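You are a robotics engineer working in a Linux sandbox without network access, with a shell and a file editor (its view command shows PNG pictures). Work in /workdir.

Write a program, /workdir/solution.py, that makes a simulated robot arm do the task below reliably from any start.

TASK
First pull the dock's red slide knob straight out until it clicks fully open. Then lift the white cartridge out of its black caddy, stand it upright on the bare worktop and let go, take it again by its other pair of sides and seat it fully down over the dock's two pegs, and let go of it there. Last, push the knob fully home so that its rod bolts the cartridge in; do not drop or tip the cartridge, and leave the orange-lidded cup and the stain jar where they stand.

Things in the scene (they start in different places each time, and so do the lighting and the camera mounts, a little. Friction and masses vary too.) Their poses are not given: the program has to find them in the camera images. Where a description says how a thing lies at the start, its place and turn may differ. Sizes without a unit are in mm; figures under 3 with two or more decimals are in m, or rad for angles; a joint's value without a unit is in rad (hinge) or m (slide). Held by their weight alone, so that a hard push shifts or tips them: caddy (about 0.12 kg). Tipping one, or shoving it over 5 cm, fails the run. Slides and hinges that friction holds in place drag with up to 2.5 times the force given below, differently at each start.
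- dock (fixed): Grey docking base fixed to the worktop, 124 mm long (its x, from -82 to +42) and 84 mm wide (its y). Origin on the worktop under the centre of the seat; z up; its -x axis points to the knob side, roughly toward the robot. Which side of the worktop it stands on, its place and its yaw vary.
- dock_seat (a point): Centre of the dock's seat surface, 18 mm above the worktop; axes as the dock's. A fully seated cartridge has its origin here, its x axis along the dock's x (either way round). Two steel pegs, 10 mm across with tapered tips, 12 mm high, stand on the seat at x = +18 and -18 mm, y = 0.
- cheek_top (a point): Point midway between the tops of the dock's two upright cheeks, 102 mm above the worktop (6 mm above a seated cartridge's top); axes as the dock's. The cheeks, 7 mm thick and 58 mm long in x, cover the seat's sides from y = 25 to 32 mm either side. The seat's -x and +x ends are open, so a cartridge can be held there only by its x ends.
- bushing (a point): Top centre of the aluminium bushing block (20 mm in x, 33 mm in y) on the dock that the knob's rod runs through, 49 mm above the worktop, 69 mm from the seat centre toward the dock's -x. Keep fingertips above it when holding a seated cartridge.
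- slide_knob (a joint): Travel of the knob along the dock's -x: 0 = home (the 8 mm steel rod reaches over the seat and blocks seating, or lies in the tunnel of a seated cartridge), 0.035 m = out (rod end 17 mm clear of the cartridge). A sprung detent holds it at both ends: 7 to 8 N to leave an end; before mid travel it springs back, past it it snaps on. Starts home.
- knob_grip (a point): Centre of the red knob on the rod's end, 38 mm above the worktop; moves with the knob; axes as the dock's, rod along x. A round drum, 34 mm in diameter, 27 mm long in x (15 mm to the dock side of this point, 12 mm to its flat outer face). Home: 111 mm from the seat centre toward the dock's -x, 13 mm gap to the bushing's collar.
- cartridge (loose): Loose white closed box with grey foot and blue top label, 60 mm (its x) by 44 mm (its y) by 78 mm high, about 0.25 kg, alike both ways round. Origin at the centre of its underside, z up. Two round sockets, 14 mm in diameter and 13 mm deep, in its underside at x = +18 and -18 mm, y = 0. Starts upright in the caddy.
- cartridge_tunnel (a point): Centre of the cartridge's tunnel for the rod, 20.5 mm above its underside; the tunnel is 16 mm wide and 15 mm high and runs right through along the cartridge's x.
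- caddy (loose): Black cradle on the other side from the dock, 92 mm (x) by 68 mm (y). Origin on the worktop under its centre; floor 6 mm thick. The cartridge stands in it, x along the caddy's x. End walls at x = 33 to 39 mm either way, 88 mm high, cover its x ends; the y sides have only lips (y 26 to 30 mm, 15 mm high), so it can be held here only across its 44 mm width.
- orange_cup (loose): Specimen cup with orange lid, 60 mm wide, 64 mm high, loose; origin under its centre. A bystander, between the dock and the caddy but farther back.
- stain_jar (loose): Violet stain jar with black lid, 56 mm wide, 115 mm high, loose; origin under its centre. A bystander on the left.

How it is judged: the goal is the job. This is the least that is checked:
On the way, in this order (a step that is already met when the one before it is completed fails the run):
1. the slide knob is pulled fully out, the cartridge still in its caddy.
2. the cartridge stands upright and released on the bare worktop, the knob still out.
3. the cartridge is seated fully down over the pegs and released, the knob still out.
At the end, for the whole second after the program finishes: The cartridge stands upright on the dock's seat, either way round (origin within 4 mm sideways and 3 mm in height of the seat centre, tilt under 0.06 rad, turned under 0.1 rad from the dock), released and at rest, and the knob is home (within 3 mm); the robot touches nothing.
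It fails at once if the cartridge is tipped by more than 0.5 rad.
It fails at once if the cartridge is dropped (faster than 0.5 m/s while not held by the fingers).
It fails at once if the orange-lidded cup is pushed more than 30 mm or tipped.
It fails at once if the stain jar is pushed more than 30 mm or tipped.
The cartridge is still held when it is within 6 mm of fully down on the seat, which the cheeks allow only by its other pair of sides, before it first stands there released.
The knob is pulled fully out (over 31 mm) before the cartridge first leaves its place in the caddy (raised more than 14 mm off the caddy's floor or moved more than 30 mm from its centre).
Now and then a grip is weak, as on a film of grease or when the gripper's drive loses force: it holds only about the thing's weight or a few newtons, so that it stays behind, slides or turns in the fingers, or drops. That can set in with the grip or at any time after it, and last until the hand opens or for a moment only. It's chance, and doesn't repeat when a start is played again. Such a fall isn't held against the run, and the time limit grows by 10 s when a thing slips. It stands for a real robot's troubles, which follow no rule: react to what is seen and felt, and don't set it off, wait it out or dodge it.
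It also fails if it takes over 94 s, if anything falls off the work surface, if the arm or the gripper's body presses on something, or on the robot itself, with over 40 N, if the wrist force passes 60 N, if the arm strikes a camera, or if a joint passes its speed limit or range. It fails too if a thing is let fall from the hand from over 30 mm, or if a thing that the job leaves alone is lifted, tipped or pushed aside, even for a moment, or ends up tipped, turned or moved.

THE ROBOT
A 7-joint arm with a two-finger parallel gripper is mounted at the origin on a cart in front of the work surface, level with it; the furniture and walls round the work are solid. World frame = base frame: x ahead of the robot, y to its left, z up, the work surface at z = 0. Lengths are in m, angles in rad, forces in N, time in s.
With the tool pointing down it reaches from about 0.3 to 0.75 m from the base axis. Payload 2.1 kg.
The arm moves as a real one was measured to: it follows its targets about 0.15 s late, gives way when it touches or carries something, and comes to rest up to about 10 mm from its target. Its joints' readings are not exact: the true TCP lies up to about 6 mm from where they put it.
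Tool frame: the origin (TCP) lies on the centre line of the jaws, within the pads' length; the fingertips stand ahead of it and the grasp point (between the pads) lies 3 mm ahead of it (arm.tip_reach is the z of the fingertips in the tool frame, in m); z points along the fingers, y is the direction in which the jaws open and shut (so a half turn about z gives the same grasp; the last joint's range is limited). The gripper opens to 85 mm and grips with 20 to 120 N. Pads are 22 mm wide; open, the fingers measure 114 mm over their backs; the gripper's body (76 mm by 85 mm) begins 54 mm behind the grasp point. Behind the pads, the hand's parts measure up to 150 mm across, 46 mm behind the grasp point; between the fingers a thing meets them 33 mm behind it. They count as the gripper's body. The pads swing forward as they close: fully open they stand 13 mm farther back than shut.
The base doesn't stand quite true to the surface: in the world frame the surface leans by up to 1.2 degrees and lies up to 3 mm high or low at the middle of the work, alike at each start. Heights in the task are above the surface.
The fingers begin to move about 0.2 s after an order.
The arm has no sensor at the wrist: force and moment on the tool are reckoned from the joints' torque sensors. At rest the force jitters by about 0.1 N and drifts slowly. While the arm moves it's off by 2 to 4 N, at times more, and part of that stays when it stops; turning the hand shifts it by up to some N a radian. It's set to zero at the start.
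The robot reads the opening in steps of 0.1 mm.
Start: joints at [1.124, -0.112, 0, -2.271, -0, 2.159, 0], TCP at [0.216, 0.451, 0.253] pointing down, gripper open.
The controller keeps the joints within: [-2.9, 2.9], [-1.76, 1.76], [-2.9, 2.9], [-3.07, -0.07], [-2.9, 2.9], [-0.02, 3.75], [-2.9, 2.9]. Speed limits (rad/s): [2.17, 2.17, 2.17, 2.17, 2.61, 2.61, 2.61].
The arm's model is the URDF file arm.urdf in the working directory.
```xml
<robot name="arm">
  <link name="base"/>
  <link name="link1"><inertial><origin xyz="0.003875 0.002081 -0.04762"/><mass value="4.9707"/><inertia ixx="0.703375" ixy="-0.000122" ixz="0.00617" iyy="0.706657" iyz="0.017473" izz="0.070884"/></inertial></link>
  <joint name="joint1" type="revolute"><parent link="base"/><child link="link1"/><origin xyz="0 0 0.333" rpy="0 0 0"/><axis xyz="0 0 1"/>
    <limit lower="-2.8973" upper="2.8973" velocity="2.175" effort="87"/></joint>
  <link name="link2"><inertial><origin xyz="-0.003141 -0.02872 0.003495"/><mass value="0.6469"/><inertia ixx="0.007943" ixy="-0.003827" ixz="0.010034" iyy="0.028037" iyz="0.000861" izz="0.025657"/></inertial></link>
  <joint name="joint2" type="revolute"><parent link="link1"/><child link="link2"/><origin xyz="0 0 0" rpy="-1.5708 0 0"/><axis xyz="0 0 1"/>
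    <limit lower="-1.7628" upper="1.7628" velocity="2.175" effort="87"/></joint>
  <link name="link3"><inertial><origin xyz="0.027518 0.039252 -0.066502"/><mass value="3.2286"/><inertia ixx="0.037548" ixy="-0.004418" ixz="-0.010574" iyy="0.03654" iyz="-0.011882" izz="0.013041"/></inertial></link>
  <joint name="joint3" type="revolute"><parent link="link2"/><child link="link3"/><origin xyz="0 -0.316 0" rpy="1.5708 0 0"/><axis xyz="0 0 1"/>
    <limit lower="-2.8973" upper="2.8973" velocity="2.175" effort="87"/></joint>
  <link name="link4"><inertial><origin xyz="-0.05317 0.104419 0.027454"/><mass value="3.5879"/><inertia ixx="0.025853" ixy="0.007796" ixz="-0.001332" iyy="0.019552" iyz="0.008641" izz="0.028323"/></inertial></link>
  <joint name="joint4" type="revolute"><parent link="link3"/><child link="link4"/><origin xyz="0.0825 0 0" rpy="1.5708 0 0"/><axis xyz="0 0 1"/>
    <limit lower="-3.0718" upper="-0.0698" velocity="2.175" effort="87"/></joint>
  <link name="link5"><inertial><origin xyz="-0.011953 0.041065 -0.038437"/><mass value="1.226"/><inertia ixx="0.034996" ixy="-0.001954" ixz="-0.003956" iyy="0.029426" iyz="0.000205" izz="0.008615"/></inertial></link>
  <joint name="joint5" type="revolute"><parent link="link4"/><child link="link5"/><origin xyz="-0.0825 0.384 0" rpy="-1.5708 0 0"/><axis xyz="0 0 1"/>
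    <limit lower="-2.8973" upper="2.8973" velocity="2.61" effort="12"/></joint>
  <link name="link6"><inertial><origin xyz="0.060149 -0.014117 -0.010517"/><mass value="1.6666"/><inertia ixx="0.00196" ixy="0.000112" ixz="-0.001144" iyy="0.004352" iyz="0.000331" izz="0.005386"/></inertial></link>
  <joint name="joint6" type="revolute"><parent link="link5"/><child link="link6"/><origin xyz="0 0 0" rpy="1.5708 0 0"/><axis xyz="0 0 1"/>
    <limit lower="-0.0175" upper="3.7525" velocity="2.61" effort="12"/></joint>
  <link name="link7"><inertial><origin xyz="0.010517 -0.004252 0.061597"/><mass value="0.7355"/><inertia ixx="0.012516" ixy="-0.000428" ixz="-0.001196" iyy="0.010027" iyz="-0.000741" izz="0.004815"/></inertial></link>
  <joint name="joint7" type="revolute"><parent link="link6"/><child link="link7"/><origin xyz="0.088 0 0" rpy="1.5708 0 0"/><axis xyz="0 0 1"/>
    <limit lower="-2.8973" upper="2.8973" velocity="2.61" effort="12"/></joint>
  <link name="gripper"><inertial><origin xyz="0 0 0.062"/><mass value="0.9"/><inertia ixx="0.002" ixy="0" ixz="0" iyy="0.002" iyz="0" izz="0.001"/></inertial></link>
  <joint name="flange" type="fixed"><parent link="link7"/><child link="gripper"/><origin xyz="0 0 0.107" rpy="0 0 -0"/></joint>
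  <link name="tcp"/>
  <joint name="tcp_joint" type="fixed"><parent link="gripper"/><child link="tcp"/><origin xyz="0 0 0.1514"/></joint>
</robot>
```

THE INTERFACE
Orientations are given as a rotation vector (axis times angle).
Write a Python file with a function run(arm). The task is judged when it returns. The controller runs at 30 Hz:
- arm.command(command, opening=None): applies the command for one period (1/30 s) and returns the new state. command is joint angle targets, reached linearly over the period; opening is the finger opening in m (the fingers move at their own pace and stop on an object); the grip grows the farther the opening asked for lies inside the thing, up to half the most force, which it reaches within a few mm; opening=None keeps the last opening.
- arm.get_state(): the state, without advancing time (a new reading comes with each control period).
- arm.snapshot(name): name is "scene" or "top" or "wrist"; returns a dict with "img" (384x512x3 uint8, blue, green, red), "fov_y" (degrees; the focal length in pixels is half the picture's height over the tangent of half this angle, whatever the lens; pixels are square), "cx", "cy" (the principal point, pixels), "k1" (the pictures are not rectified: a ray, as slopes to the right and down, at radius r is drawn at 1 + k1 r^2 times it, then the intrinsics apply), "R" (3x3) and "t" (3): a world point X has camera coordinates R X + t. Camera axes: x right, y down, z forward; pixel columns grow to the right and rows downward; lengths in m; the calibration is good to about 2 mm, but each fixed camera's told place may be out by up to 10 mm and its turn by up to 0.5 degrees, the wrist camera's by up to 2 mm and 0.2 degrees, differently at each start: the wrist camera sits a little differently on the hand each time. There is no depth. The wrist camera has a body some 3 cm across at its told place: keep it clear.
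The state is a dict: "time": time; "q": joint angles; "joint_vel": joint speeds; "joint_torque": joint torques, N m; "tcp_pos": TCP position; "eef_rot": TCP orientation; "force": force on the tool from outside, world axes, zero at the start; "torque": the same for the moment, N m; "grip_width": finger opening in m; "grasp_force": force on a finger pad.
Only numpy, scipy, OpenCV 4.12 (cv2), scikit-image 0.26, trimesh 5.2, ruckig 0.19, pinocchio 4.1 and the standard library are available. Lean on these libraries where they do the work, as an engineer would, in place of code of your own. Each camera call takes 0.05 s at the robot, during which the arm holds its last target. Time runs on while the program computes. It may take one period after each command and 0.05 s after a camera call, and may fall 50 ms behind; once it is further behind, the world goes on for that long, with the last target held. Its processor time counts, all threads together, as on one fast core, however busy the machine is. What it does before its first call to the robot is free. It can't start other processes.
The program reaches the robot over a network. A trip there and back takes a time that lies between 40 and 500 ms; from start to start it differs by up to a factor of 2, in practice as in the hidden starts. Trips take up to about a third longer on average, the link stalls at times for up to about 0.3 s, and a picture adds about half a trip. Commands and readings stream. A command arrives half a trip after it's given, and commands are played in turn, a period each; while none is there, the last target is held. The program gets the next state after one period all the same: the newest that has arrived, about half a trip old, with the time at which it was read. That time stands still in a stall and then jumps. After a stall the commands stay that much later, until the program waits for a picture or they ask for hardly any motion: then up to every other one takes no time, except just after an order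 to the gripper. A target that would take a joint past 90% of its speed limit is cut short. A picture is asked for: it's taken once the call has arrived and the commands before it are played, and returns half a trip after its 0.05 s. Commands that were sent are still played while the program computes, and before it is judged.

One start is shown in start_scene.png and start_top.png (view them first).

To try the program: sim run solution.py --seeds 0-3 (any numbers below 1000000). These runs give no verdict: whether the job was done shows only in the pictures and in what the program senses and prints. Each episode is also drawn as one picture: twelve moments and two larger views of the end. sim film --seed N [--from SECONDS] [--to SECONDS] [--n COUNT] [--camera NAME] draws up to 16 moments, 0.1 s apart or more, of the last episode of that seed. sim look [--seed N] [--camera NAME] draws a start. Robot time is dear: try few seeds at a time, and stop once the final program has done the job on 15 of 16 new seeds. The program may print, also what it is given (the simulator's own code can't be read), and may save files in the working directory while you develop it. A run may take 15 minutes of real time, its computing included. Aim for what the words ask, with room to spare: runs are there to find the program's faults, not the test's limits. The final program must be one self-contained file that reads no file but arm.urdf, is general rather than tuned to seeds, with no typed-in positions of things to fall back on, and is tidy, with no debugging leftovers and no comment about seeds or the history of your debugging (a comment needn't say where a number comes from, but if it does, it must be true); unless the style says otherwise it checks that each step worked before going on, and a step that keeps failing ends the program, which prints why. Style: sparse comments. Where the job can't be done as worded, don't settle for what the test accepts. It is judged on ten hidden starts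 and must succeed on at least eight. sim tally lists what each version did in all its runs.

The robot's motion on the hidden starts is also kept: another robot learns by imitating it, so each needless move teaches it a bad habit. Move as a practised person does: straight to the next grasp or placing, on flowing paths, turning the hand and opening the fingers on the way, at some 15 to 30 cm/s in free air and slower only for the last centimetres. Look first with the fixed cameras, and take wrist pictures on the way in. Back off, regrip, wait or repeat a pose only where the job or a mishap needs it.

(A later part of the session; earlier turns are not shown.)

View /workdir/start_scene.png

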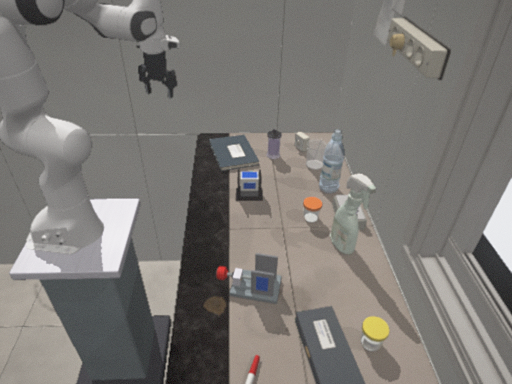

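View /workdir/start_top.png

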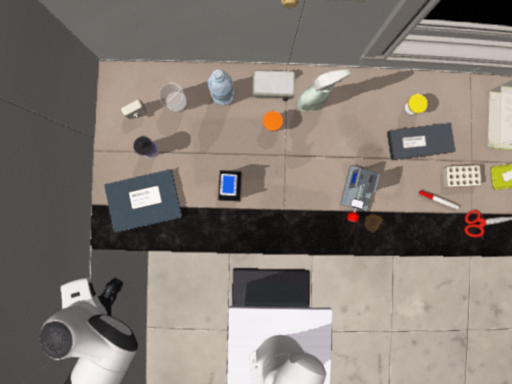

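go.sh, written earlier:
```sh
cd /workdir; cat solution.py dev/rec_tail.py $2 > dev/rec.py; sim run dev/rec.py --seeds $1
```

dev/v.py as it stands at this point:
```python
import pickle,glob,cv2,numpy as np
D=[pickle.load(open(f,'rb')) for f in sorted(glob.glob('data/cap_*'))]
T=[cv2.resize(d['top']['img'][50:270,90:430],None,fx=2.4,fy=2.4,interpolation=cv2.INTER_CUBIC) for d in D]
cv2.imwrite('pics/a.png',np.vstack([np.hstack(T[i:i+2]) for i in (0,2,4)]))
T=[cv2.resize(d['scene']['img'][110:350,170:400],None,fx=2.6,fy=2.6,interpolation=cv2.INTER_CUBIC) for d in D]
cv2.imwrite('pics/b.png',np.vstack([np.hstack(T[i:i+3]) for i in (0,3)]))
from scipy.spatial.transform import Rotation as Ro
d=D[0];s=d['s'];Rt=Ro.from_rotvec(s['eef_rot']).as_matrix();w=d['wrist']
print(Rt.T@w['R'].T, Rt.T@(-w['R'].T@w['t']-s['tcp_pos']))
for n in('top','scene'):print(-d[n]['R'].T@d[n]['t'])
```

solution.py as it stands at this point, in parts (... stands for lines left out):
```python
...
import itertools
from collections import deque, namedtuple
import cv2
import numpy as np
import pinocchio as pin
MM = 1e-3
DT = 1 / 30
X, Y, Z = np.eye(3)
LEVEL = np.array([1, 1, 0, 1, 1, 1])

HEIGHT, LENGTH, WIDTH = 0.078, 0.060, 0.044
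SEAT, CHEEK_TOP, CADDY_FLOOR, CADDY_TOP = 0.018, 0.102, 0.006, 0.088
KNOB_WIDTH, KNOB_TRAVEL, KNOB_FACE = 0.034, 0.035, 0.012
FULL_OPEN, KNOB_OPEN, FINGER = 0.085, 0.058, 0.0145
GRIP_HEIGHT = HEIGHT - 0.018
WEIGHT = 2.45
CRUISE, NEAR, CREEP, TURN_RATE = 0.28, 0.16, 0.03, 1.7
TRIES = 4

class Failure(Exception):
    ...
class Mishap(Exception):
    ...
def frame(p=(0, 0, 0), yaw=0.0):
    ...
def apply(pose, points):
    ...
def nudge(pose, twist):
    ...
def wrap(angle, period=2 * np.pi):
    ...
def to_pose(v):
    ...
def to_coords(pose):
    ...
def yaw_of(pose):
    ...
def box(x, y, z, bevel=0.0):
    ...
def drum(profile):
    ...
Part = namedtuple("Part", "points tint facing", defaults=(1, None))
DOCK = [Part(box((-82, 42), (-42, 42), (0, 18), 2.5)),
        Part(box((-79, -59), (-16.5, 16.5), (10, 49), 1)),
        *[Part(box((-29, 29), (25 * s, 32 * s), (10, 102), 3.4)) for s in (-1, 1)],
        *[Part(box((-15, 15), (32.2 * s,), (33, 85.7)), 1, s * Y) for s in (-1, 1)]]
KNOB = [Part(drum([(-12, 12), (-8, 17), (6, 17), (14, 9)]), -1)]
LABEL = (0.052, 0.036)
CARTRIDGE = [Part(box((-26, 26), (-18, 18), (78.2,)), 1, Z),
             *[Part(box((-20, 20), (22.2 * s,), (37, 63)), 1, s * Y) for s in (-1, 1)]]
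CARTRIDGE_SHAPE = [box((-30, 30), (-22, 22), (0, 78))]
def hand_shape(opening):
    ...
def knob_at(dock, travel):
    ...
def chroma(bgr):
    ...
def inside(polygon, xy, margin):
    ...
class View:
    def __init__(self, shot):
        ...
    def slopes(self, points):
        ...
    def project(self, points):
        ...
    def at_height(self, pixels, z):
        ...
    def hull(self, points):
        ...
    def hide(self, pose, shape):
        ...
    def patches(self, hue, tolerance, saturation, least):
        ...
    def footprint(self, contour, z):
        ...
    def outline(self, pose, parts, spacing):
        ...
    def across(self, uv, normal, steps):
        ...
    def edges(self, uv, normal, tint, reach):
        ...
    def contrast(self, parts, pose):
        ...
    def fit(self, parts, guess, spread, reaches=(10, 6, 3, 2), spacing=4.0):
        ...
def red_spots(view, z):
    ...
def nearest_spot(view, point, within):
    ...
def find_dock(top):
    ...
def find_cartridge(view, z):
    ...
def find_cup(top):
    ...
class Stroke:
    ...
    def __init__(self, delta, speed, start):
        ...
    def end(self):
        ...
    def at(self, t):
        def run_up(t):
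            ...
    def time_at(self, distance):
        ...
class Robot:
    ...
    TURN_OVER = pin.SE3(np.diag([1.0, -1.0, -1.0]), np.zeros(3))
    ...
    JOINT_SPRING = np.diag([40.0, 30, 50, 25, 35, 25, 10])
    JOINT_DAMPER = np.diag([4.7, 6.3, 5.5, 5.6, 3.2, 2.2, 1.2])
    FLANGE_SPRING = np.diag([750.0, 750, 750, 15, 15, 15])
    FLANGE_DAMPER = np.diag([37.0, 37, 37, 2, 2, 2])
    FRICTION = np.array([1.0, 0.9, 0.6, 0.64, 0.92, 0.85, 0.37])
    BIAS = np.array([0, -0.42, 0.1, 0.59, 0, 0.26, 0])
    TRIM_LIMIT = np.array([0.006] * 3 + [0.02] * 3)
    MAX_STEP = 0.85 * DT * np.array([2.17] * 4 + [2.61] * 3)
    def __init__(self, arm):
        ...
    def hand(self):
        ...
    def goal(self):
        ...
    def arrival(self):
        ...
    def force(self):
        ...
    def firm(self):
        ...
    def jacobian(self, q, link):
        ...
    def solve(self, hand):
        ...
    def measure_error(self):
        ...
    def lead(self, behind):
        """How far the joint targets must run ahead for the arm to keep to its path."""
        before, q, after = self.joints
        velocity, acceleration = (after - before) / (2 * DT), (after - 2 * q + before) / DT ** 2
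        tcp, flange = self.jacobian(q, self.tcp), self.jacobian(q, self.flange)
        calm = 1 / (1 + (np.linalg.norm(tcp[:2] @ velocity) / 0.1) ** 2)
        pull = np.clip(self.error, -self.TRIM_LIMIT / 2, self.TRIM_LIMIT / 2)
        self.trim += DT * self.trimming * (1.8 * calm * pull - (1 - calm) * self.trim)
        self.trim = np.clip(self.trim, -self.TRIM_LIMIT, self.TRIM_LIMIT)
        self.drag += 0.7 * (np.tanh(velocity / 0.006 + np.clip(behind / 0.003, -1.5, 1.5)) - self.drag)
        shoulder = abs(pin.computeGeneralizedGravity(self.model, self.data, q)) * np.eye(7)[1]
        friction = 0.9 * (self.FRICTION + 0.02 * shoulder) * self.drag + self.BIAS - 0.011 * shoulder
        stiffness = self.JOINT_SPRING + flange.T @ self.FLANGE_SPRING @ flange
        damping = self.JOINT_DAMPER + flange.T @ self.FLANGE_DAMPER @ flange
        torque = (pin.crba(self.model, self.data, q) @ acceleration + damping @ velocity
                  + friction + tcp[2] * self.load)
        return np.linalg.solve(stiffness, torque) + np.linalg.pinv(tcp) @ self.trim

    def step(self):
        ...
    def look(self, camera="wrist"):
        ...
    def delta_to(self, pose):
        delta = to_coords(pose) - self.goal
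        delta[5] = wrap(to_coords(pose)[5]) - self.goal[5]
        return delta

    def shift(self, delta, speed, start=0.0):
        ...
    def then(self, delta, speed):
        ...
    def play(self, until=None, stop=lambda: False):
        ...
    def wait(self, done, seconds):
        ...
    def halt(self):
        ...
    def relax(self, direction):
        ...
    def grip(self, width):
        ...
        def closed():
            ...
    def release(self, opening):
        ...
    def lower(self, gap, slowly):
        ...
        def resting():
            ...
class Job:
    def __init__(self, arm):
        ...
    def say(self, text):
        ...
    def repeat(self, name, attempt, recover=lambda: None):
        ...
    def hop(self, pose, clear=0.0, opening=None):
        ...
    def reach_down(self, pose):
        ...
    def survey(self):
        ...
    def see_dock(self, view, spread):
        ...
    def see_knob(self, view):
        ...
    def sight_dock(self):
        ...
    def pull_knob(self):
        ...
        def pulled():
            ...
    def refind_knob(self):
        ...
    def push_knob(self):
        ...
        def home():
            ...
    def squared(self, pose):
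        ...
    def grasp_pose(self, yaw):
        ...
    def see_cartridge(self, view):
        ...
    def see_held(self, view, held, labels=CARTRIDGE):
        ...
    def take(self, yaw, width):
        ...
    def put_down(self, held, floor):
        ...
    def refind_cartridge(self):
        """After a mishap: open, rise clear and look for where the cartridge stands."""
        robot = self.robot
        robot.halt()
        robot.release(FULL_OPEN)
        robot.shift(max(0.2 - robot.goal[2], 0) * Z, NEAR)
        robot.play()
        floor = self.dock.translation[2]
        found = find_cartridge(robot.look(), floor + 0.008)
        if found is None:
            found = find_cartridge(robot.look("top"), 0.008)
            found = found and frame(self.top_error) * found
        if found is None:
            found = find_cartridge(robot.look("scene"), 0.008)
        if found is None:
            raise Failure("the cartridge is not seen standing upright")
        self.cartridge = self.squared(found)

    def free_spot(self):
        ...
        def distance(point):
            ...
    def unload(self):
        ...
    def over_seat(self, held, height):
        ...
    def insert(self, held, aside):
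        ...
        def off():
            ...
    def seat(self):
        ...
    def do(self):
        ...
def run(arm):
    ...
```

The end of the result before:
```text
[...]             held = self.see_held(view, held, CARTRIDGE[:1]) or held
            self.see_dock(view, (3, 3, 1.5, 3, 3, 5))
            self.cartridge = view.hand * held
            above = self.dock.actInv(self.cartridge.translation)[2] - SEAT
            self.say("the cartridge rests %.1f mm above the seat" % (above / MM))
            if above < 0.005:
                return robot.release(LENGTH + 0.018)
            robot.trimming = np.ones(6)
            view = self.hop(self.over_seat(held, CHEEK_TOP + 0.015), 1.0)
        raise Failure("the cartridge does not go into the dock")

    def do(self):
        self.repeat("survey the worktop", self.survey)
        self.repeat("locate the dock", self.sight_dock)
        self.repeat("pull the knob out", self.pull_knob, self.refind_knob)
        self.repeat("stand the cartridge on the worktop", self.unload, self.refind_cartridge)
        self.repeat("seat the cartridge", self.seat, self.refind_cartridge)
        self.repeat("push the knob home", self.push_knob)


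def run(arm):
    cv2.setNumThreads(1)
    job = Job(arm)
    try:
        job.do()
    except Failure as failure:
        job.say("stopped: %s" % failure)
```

```bash
cd /workdir; python - <<'E'
s=open('solution.py').read()
def rep(a,b,n=1):
    global s
    assert s.count(a)==n,(s.count(a),a);s=s.replace(a,b)
rep('''        delta = to_coords(pose) - self.goal
        delta[5] = wrap(to_coords(pose)[5]) - self.goal[5]
        return delta
''','''        return to_coords(pose) - self.goal
''')
rep("-0.111 - ","KNOB_HOME - ",2)
rep("KNOB_WIDTH, KNOB_TRAVEL, KNOB_FACE = 0.034, 0.035, 0.012","KNOB_HOME, KNOB_TRAVEL, KNOB_WIDTH, KNOB_FACE = -0.111, 0.035, 0.034, 0.012")
rep("        self.drag += 0.7","        # Friction is met in the direction that each joint moves in, or lags in.\n        self.drag += 0.7")
rep("        floor = self.dock.translation[2]\n        found = find_cartridge(robot.look(), floor + 0.008)","        found = find_cartridge(robot.look(), self.dock.translation[2] + 0.008)")
open('solution.py','w').write(s)
E
for s in 106 109 112 131; do sim run solution.py --seeds $s > dev/o_$s.txt 2>&1 ; done; cat dev/o_{106,109,112,131}.txt | grep -v ': done$'
```

```bash
cd /workdir; for s in 138 140 143 144; do sim run solution.py --seeds $s > dev/o_$s.txt 2>&1 ; done; cat dev/o_{138,140,143,144}.txt | grep -v ': done$'; grep -c 'push the knob home: done' dev/o_*.txt
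```

```text
seed 106: ran (26.51 s)
  peaks (forces smoothed over 0.04 s; joint_speed as a share of its limit): {'wrist_N': 16.7, 'joint_speed': 0.67}
  printed:
     21.1 s  the cartridge rests -0.6 mm above the seat
     25.2 s  the knob reads -0.7 mm from home
seed 106 drawn, picture: /workdir/pics/film_34_106.png
1 run
seed 109: ran (26.92 s)
  peaks (forces smoothed over 0.04 s; joint_speed as a share of its limit): {'wrist_N': 13.15, 'joint_speed': 0.66}
  printed:
     21.5 s  the cartridge rests -0.5 mm above the seat
     25.6 s  the knob reads -0.5 mm from home
seed 109 drawn, picture: /workdir/pics/film_35_109.png
1 run
seed 112: ran (25.22 s)
  peaks (forces smoothed over 0.04 s; joint_speed as a share of its limit): {'wrist_N': 13.2, 'joint_speed': 0.67}
  printed:
     19.9 s  the cartridge rests 0.2 mm above the seat
     23.9 s  the knob reads 0.8 mm from home
seed 112 drawn, picture: /workdir/pics/film_36_112.png
1 run
seed 131: ran (25.12 s)
  peaks (forces smoothed over 0.04 s; joint_speed as a share of its limit): {'wrist_N': 11.79, 'joint_speed': 0.67}
  printed:
     19.3 s  the cartridge rests 0.6 mm above the seat
     23.8 s  the knob reads 0.0 mm from home
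seed 131 drawn, picture: /workdir/pics/film_37_131.png
1 run
```

```text
seed 138: ran (25.83 s)
  peaks (forces smoothed over 0.04 s; joint_speed as a share of its limit): {'wrist_N': 15.23, 'joint_speed': 0.65}
  printed:
     20.1 s  the cartridge rests -0.4 mm above the seat
     24.5 s  the knob reads -0.1 mm from home
seed 138 drawn, picture: /workdir/pics/film_38_138.png
1 run
seed 140: ran (25.13 s)
  peaks (forces smoothed over 0.04 s; joint_speed as a share of its limit): {'wrist_N': 11.77, 'joint_speed': 0.67}
  printed:
     19.7 s  the cartridge rests -0.2 mm above the seat
     23.8 s  the knob reads -0.2 mm from home
seed 140 drawn, picture: /workdir/pics/film_39_140.png
1 run
seed 143: ran (25.83 s)
  peaks (forces smoothed over 0.04 s; joint_speed as a share of its limit): {'wrist_N': 12.82, 'joint_speed': 0.67}
  printed:
     20.0 s  the cartridge rests -1.4 mm above the seat
     24.5 s  the knob reads -0.5 mm from home
seed 143 drawn, picture: /workdir/pics/film_40_143.png
1 run
seed 144: ran (32.68 s)
  peaks (forces smoothed over 0.04 s; joint_speed as a share of its limit): {'wrist_N': 11.25, 'joint_speed': 0.67}
  printed:
     12.6 s  stand the cartridge on the worktop: the grip does not hold
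     27.1 s  the cartridge rests 0.7 mm above the seat
     31.4 s  the knob reads 0.3 mm from home
seed 144 drawn, picture: /workdir/pics/film_41_144.png
1 run
dev/o_106.txt:1
dev/o_109.txt:1
dev/o_112.txt:1
dev/o_131.txt:1
dev/o_138.txt:1
dev/o_140.txt:1
dev/o_143.txt:1
dev/o_144.txt:1
```

```bash
cd /workdir; sim run solution.py --seeds 200-207 > dev/o_200.txt 2>&1; grep -v ': done$' dev/o_200.txt; grep -c 'push the knob home: done' dev/o_200.txt
python - <<'E'
import cv2,glob,numpy as np
F=[max(glob.glob('pics/film_*_%d.png'%s)) for s in (106,109,112,131,138,140,143,144,*range(200,208))]
T=[]
for f in F:
    im=cv2.imread(f);t=np.hstack([cv2.resize(im[675:,:600],(300,225),interpolation=cv2.INTER_AREA),im[765:990,730:1080]]);cv2.putText(t,f.split('_')[-1][:-4],(100,18),0,.6,(0,255,0),2);T.append(t)
T+=[T[0]*0]*2
cv2.imwrite('pics/a.png',np.vstack([np.hstack(T[i:i+3]) for i in range(0,18,3)]))
E
sim film --seed 144 --from 9 --to 18 --n 16 --camera wrist
```

View /workdir/pics/a.png

```text
seed 200: ran (25.27 s)
  peaks (forces smoothed over 0.04 s; joint_speed as a share of its limit): {'wrist_N': 13.83, 'joint_speed': 0.67}
  printed:
     19.9 s  the cartridge rests 0.2 mm above the seat
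     23.9 s  the knob reads 0.7 mm from home
seed 201: ran (25.5 s)
  peaks (forces smoothed over 0.04 s; joint_speed as a share of its limit): {'wrist_N': 10.97, 'joint_speed': 0.67}
  printed:
     19.7 s  the cartridge rests 0.3 mm above the seat
     24.2 s  the knob reads 0.5 mm from home
seed 202: ran (24.57 s)
  peaks (forces smoothed over 0.04 s; joint_speed as a share of its limit): {'wrist_N': 12.02, 'joint_speed': 0.67}
  printed:
     19.0 s  the cartridge rests -0.3 mm above the seat
     23.2 s  the knob reads 0.0 mm from home
seed 203: ran (30.37 s)
  peaks (forces smoothed over 0.04 s; joint_speed as a share of its limit): {'wrist_N': 12.95, 'joint_speed': 0.67}
  printed:
     10.2 s  stand the cartridge on the worktop: it slid out of the fingers
     24.7 s  the cartridge rests -0.1 mm above the seat
     29.0 s  the knob reads 0.2 mm from home
seed 204: ran (26.24 s)
  peaks (forces smoothed over 0.04 s; joint_speed as a share of its limit): {'wrist_N': 10.94, 'joint_speed': 0.67}
  printed:
     20.7 s  the cartridge rests -0.1 mm above the seat
     24.9 s  the knob reads 0.0 mm from home
seed 205: ran (25.77 s)
  peaks (forces smoothed over 0.04 s; joint_speed as a share of its limit): {'wrist_N': 13.81, 'joint_speed': 0.67}
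  printed:
     20.0 s  the cartridge rests -0.6 mm above the seat
     24.4 s  the knob reads -0.3 mm from home
seed 206: ran (25.47 s)
  peaks (forces smoothed over 0.04 s; joint_speed as a share of its limit): {'wrist_N': 13.14, 'joint_speed': 0.67}
  printed:
     20.0 s  the cartridge rests 0.3 mm above the seat
     24.1 s  the knob reads 0.2 mm from home
seed 207: ran (30.52 s)
  peaks (forces smoothed over 0.04 s; joint_speed as a share of its limit): {'wrist_N': 10.92, 'joint_speed': 0.67}
  printed:
     11.2 s  stand the cartridge on the worktop: the grip does not hold
     24.9 s  the cartridge rests -0.6 mm above the seat
     29.2 s  the knob reads 0.0 mm from home
seed 200 drawn, picture: /workdir/pics/film_49_200.png
seed 201 drawn, picture: /workdir/pics/film_49_201.png
seed 202 drawn, picture: /workdir/pics/film_49_202.png
seed 203 drawn, picture: /workdir/pics/film_49_203.png
seed 204 drawn, picture: /workdir/pics/film_49_204.png
seed 205 drawn, picture: /workdir/pics/film_49_205.png
seed 206 drawn, picture: /workdir/pics/film_49_206.png
seed 207 drawn, picture: /workdir/pics/film_49_207.png
8 run
8
picture: /workdir/pics/part_3_144.png
```

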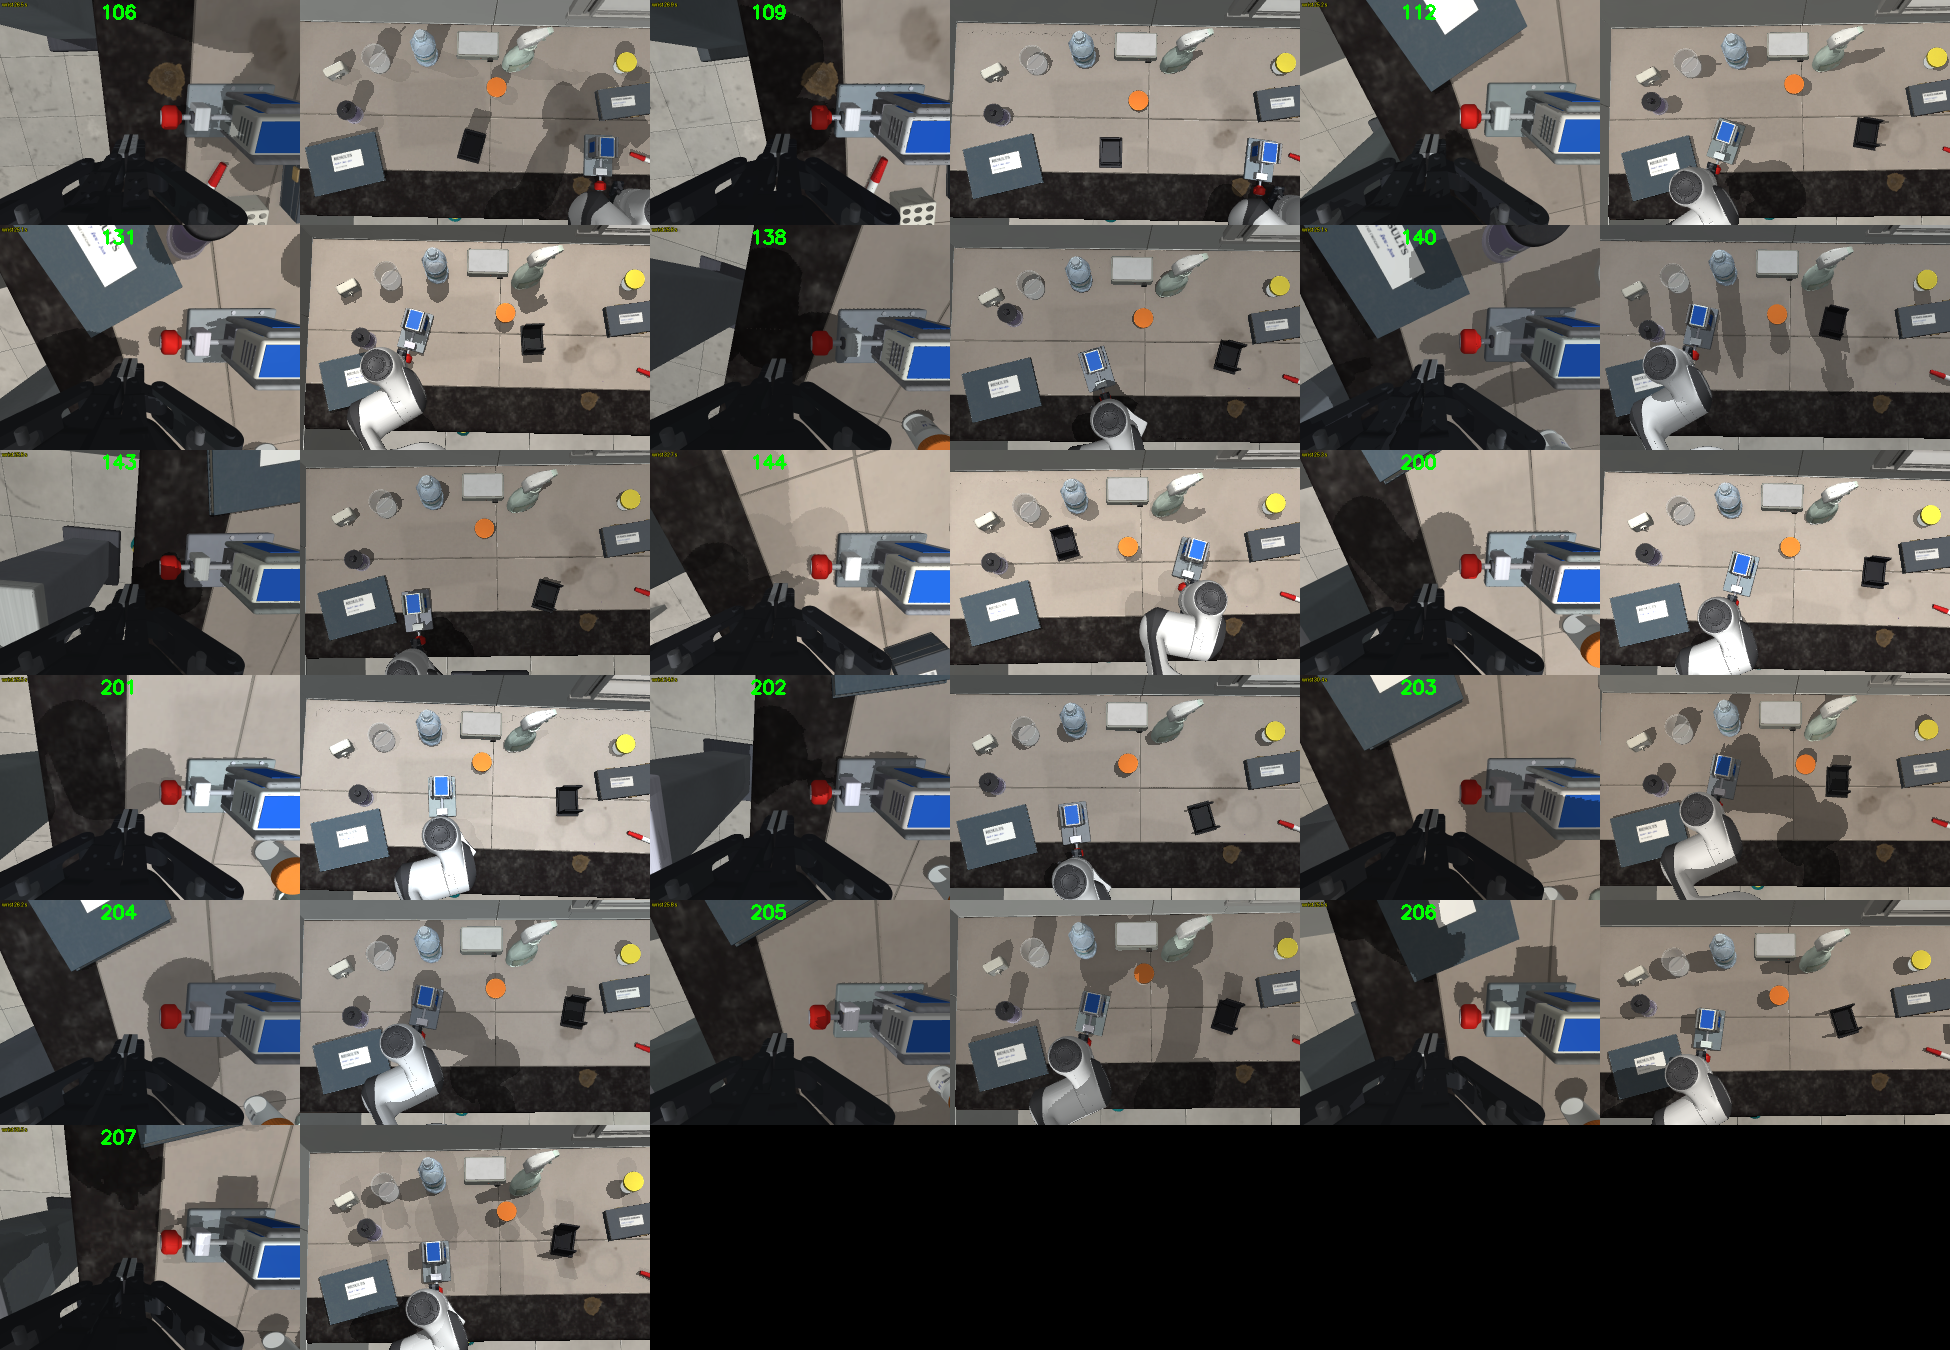

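```bash
cd /workdir; for a in "144 10 12.8" "203 8.6 10.7" "207 8.8 11.6"; do set -- $a; p=$(sim film --seed $1 --from $2 --to $3 --n 8 --camera wrist | awk '{print $2}'); cp $p pics/s_$1.png; done
python -c "
import cv2,numpy as np
I=[cv2.imread('pics/s_%d.png'%s) for s in (144,203,207)];cv2.imwrite('pics/a.png',np.vstack(I));print(I[0].shape)"; sim tally | tail -30; grep -nE 'seed|debug|pickle|open\(' solution.py
```

View /workdir/pics/a.png

```text
(900, 1200, 3)
versions 1-1: 6 runs
version 2, dev/explore.py: 2 runs, on seeds 0-1; peak wrist force 3 N, highest fall 0 mm, largest shift of a thing to be left alone 0 mm
version 3, dev/rec.py: 1 runs, on seeds 0; peak wrist force 28 N, highest fall 81 mm, largest shift of a thing to be left alone 0 mm
version 4, dev/rec.py: 2 runs, on seeds 0-1; peak wrist force 16 N, highest fall 0 mm, largest shift of a thing to be left alone 0 mm
version 5, dev/rec.py: 8 runs, on seeds 2-9; peak wrist force 36 N, highest fall 45 mm, largest shift of a thing to be left alone 117 mm
version 6, dev/rec.py: 8 runs, on seeds 2,10-16; peak wrist force 17 N, highest fall 0 mm, largest shift of a thing to be left alone 0 mm
version 7, dev/rec.py: 1 runs, on seeds 17; peak wrist force 15 N, highest fall 0 mm, largest shift of a thing to be left alone 0 mm
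version 8, dev/rec.py: 1 runs, on seeds 18; peak wrist force 12 N, highest fall 64 mm, largest shift of a thing to be left alone 0 mm
version 9, dev/rec.py: 1 runs, on seeds 19; peak wrist force 13 N, highest fall 96 mm, largest shift of a thing to be left alone 0 mm
version 10, dev/rec.py: 1 runs, on seeds 20; peak wrist force 16 N, highest fall 0 mm, largest shift of a thing to be left alone 0 mm
version 11, dev/rec.py: 1 runs, on seeds 21; peak wrist force 30 N, highest fall 0 mm, largest shift of a thing to be left alone 0 mm
version 12, dev/rec.py: 1 runs, on seeds 22; peak wrist force 16 N, highest fall 20 mm, largest shift of a thing to be left alone 0 mm
version 13, solution.py as it stands: 16 runs, on seeds 106,109,112,131,138,140,143-144,200-207; peak wrist force 17 N, highest fall 0 mm, largest shift of a thing to be left alone 0 mm
```

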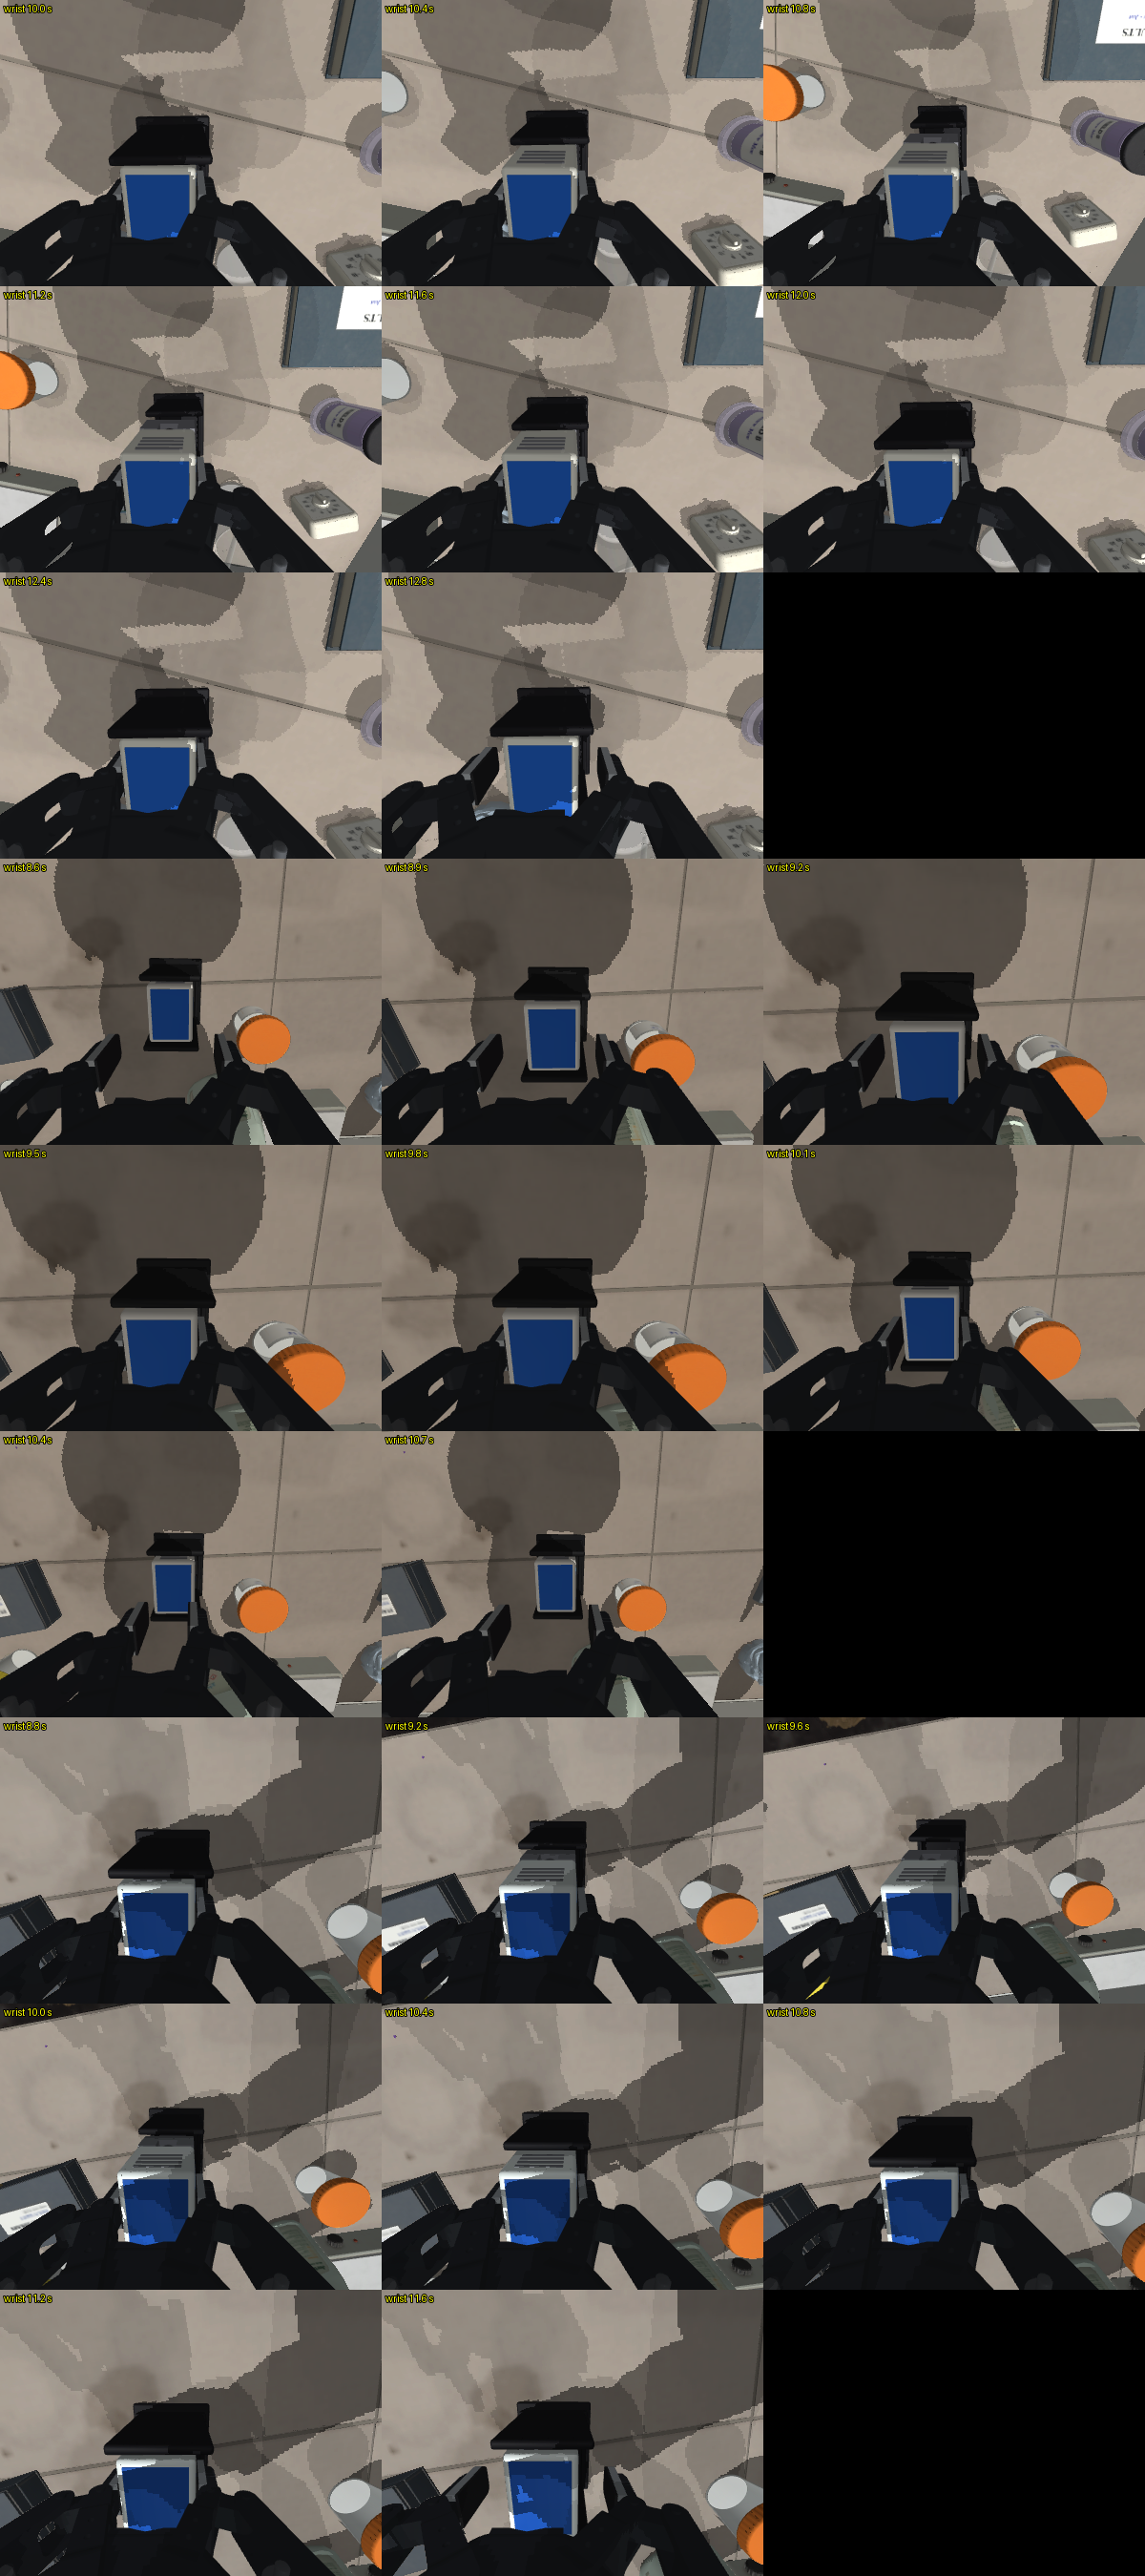

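```bash
cd /workdir; cat > dev/f_g.py <<'E'
_sh=Job.see_held
def sh(s,v,h,l=CARTRIDGE):
    r=_sh(s,v,h,l);print('held',None if r is None else (to_coords(r)/MM).round(1).tolist(),'gf',s.robot.state['grasp_force']);raise Failure('probe ends')
Job.see_held=sh
E
for s in 144 207; do bash dev/go.sh $s dev/f_g.py | grep -E 'held|data/'; done
```

```text
    held [-0.3, -0.7, -59.1, 3.3, 0.4, -2.2] gf 61.28985643386841
    data/r_22143331.pkl
    held [-0.6, -1.7, -57.3, -0.8, 0.3, 1.3] gf 61.11295223236084
    data/r_22167221.pkl
```

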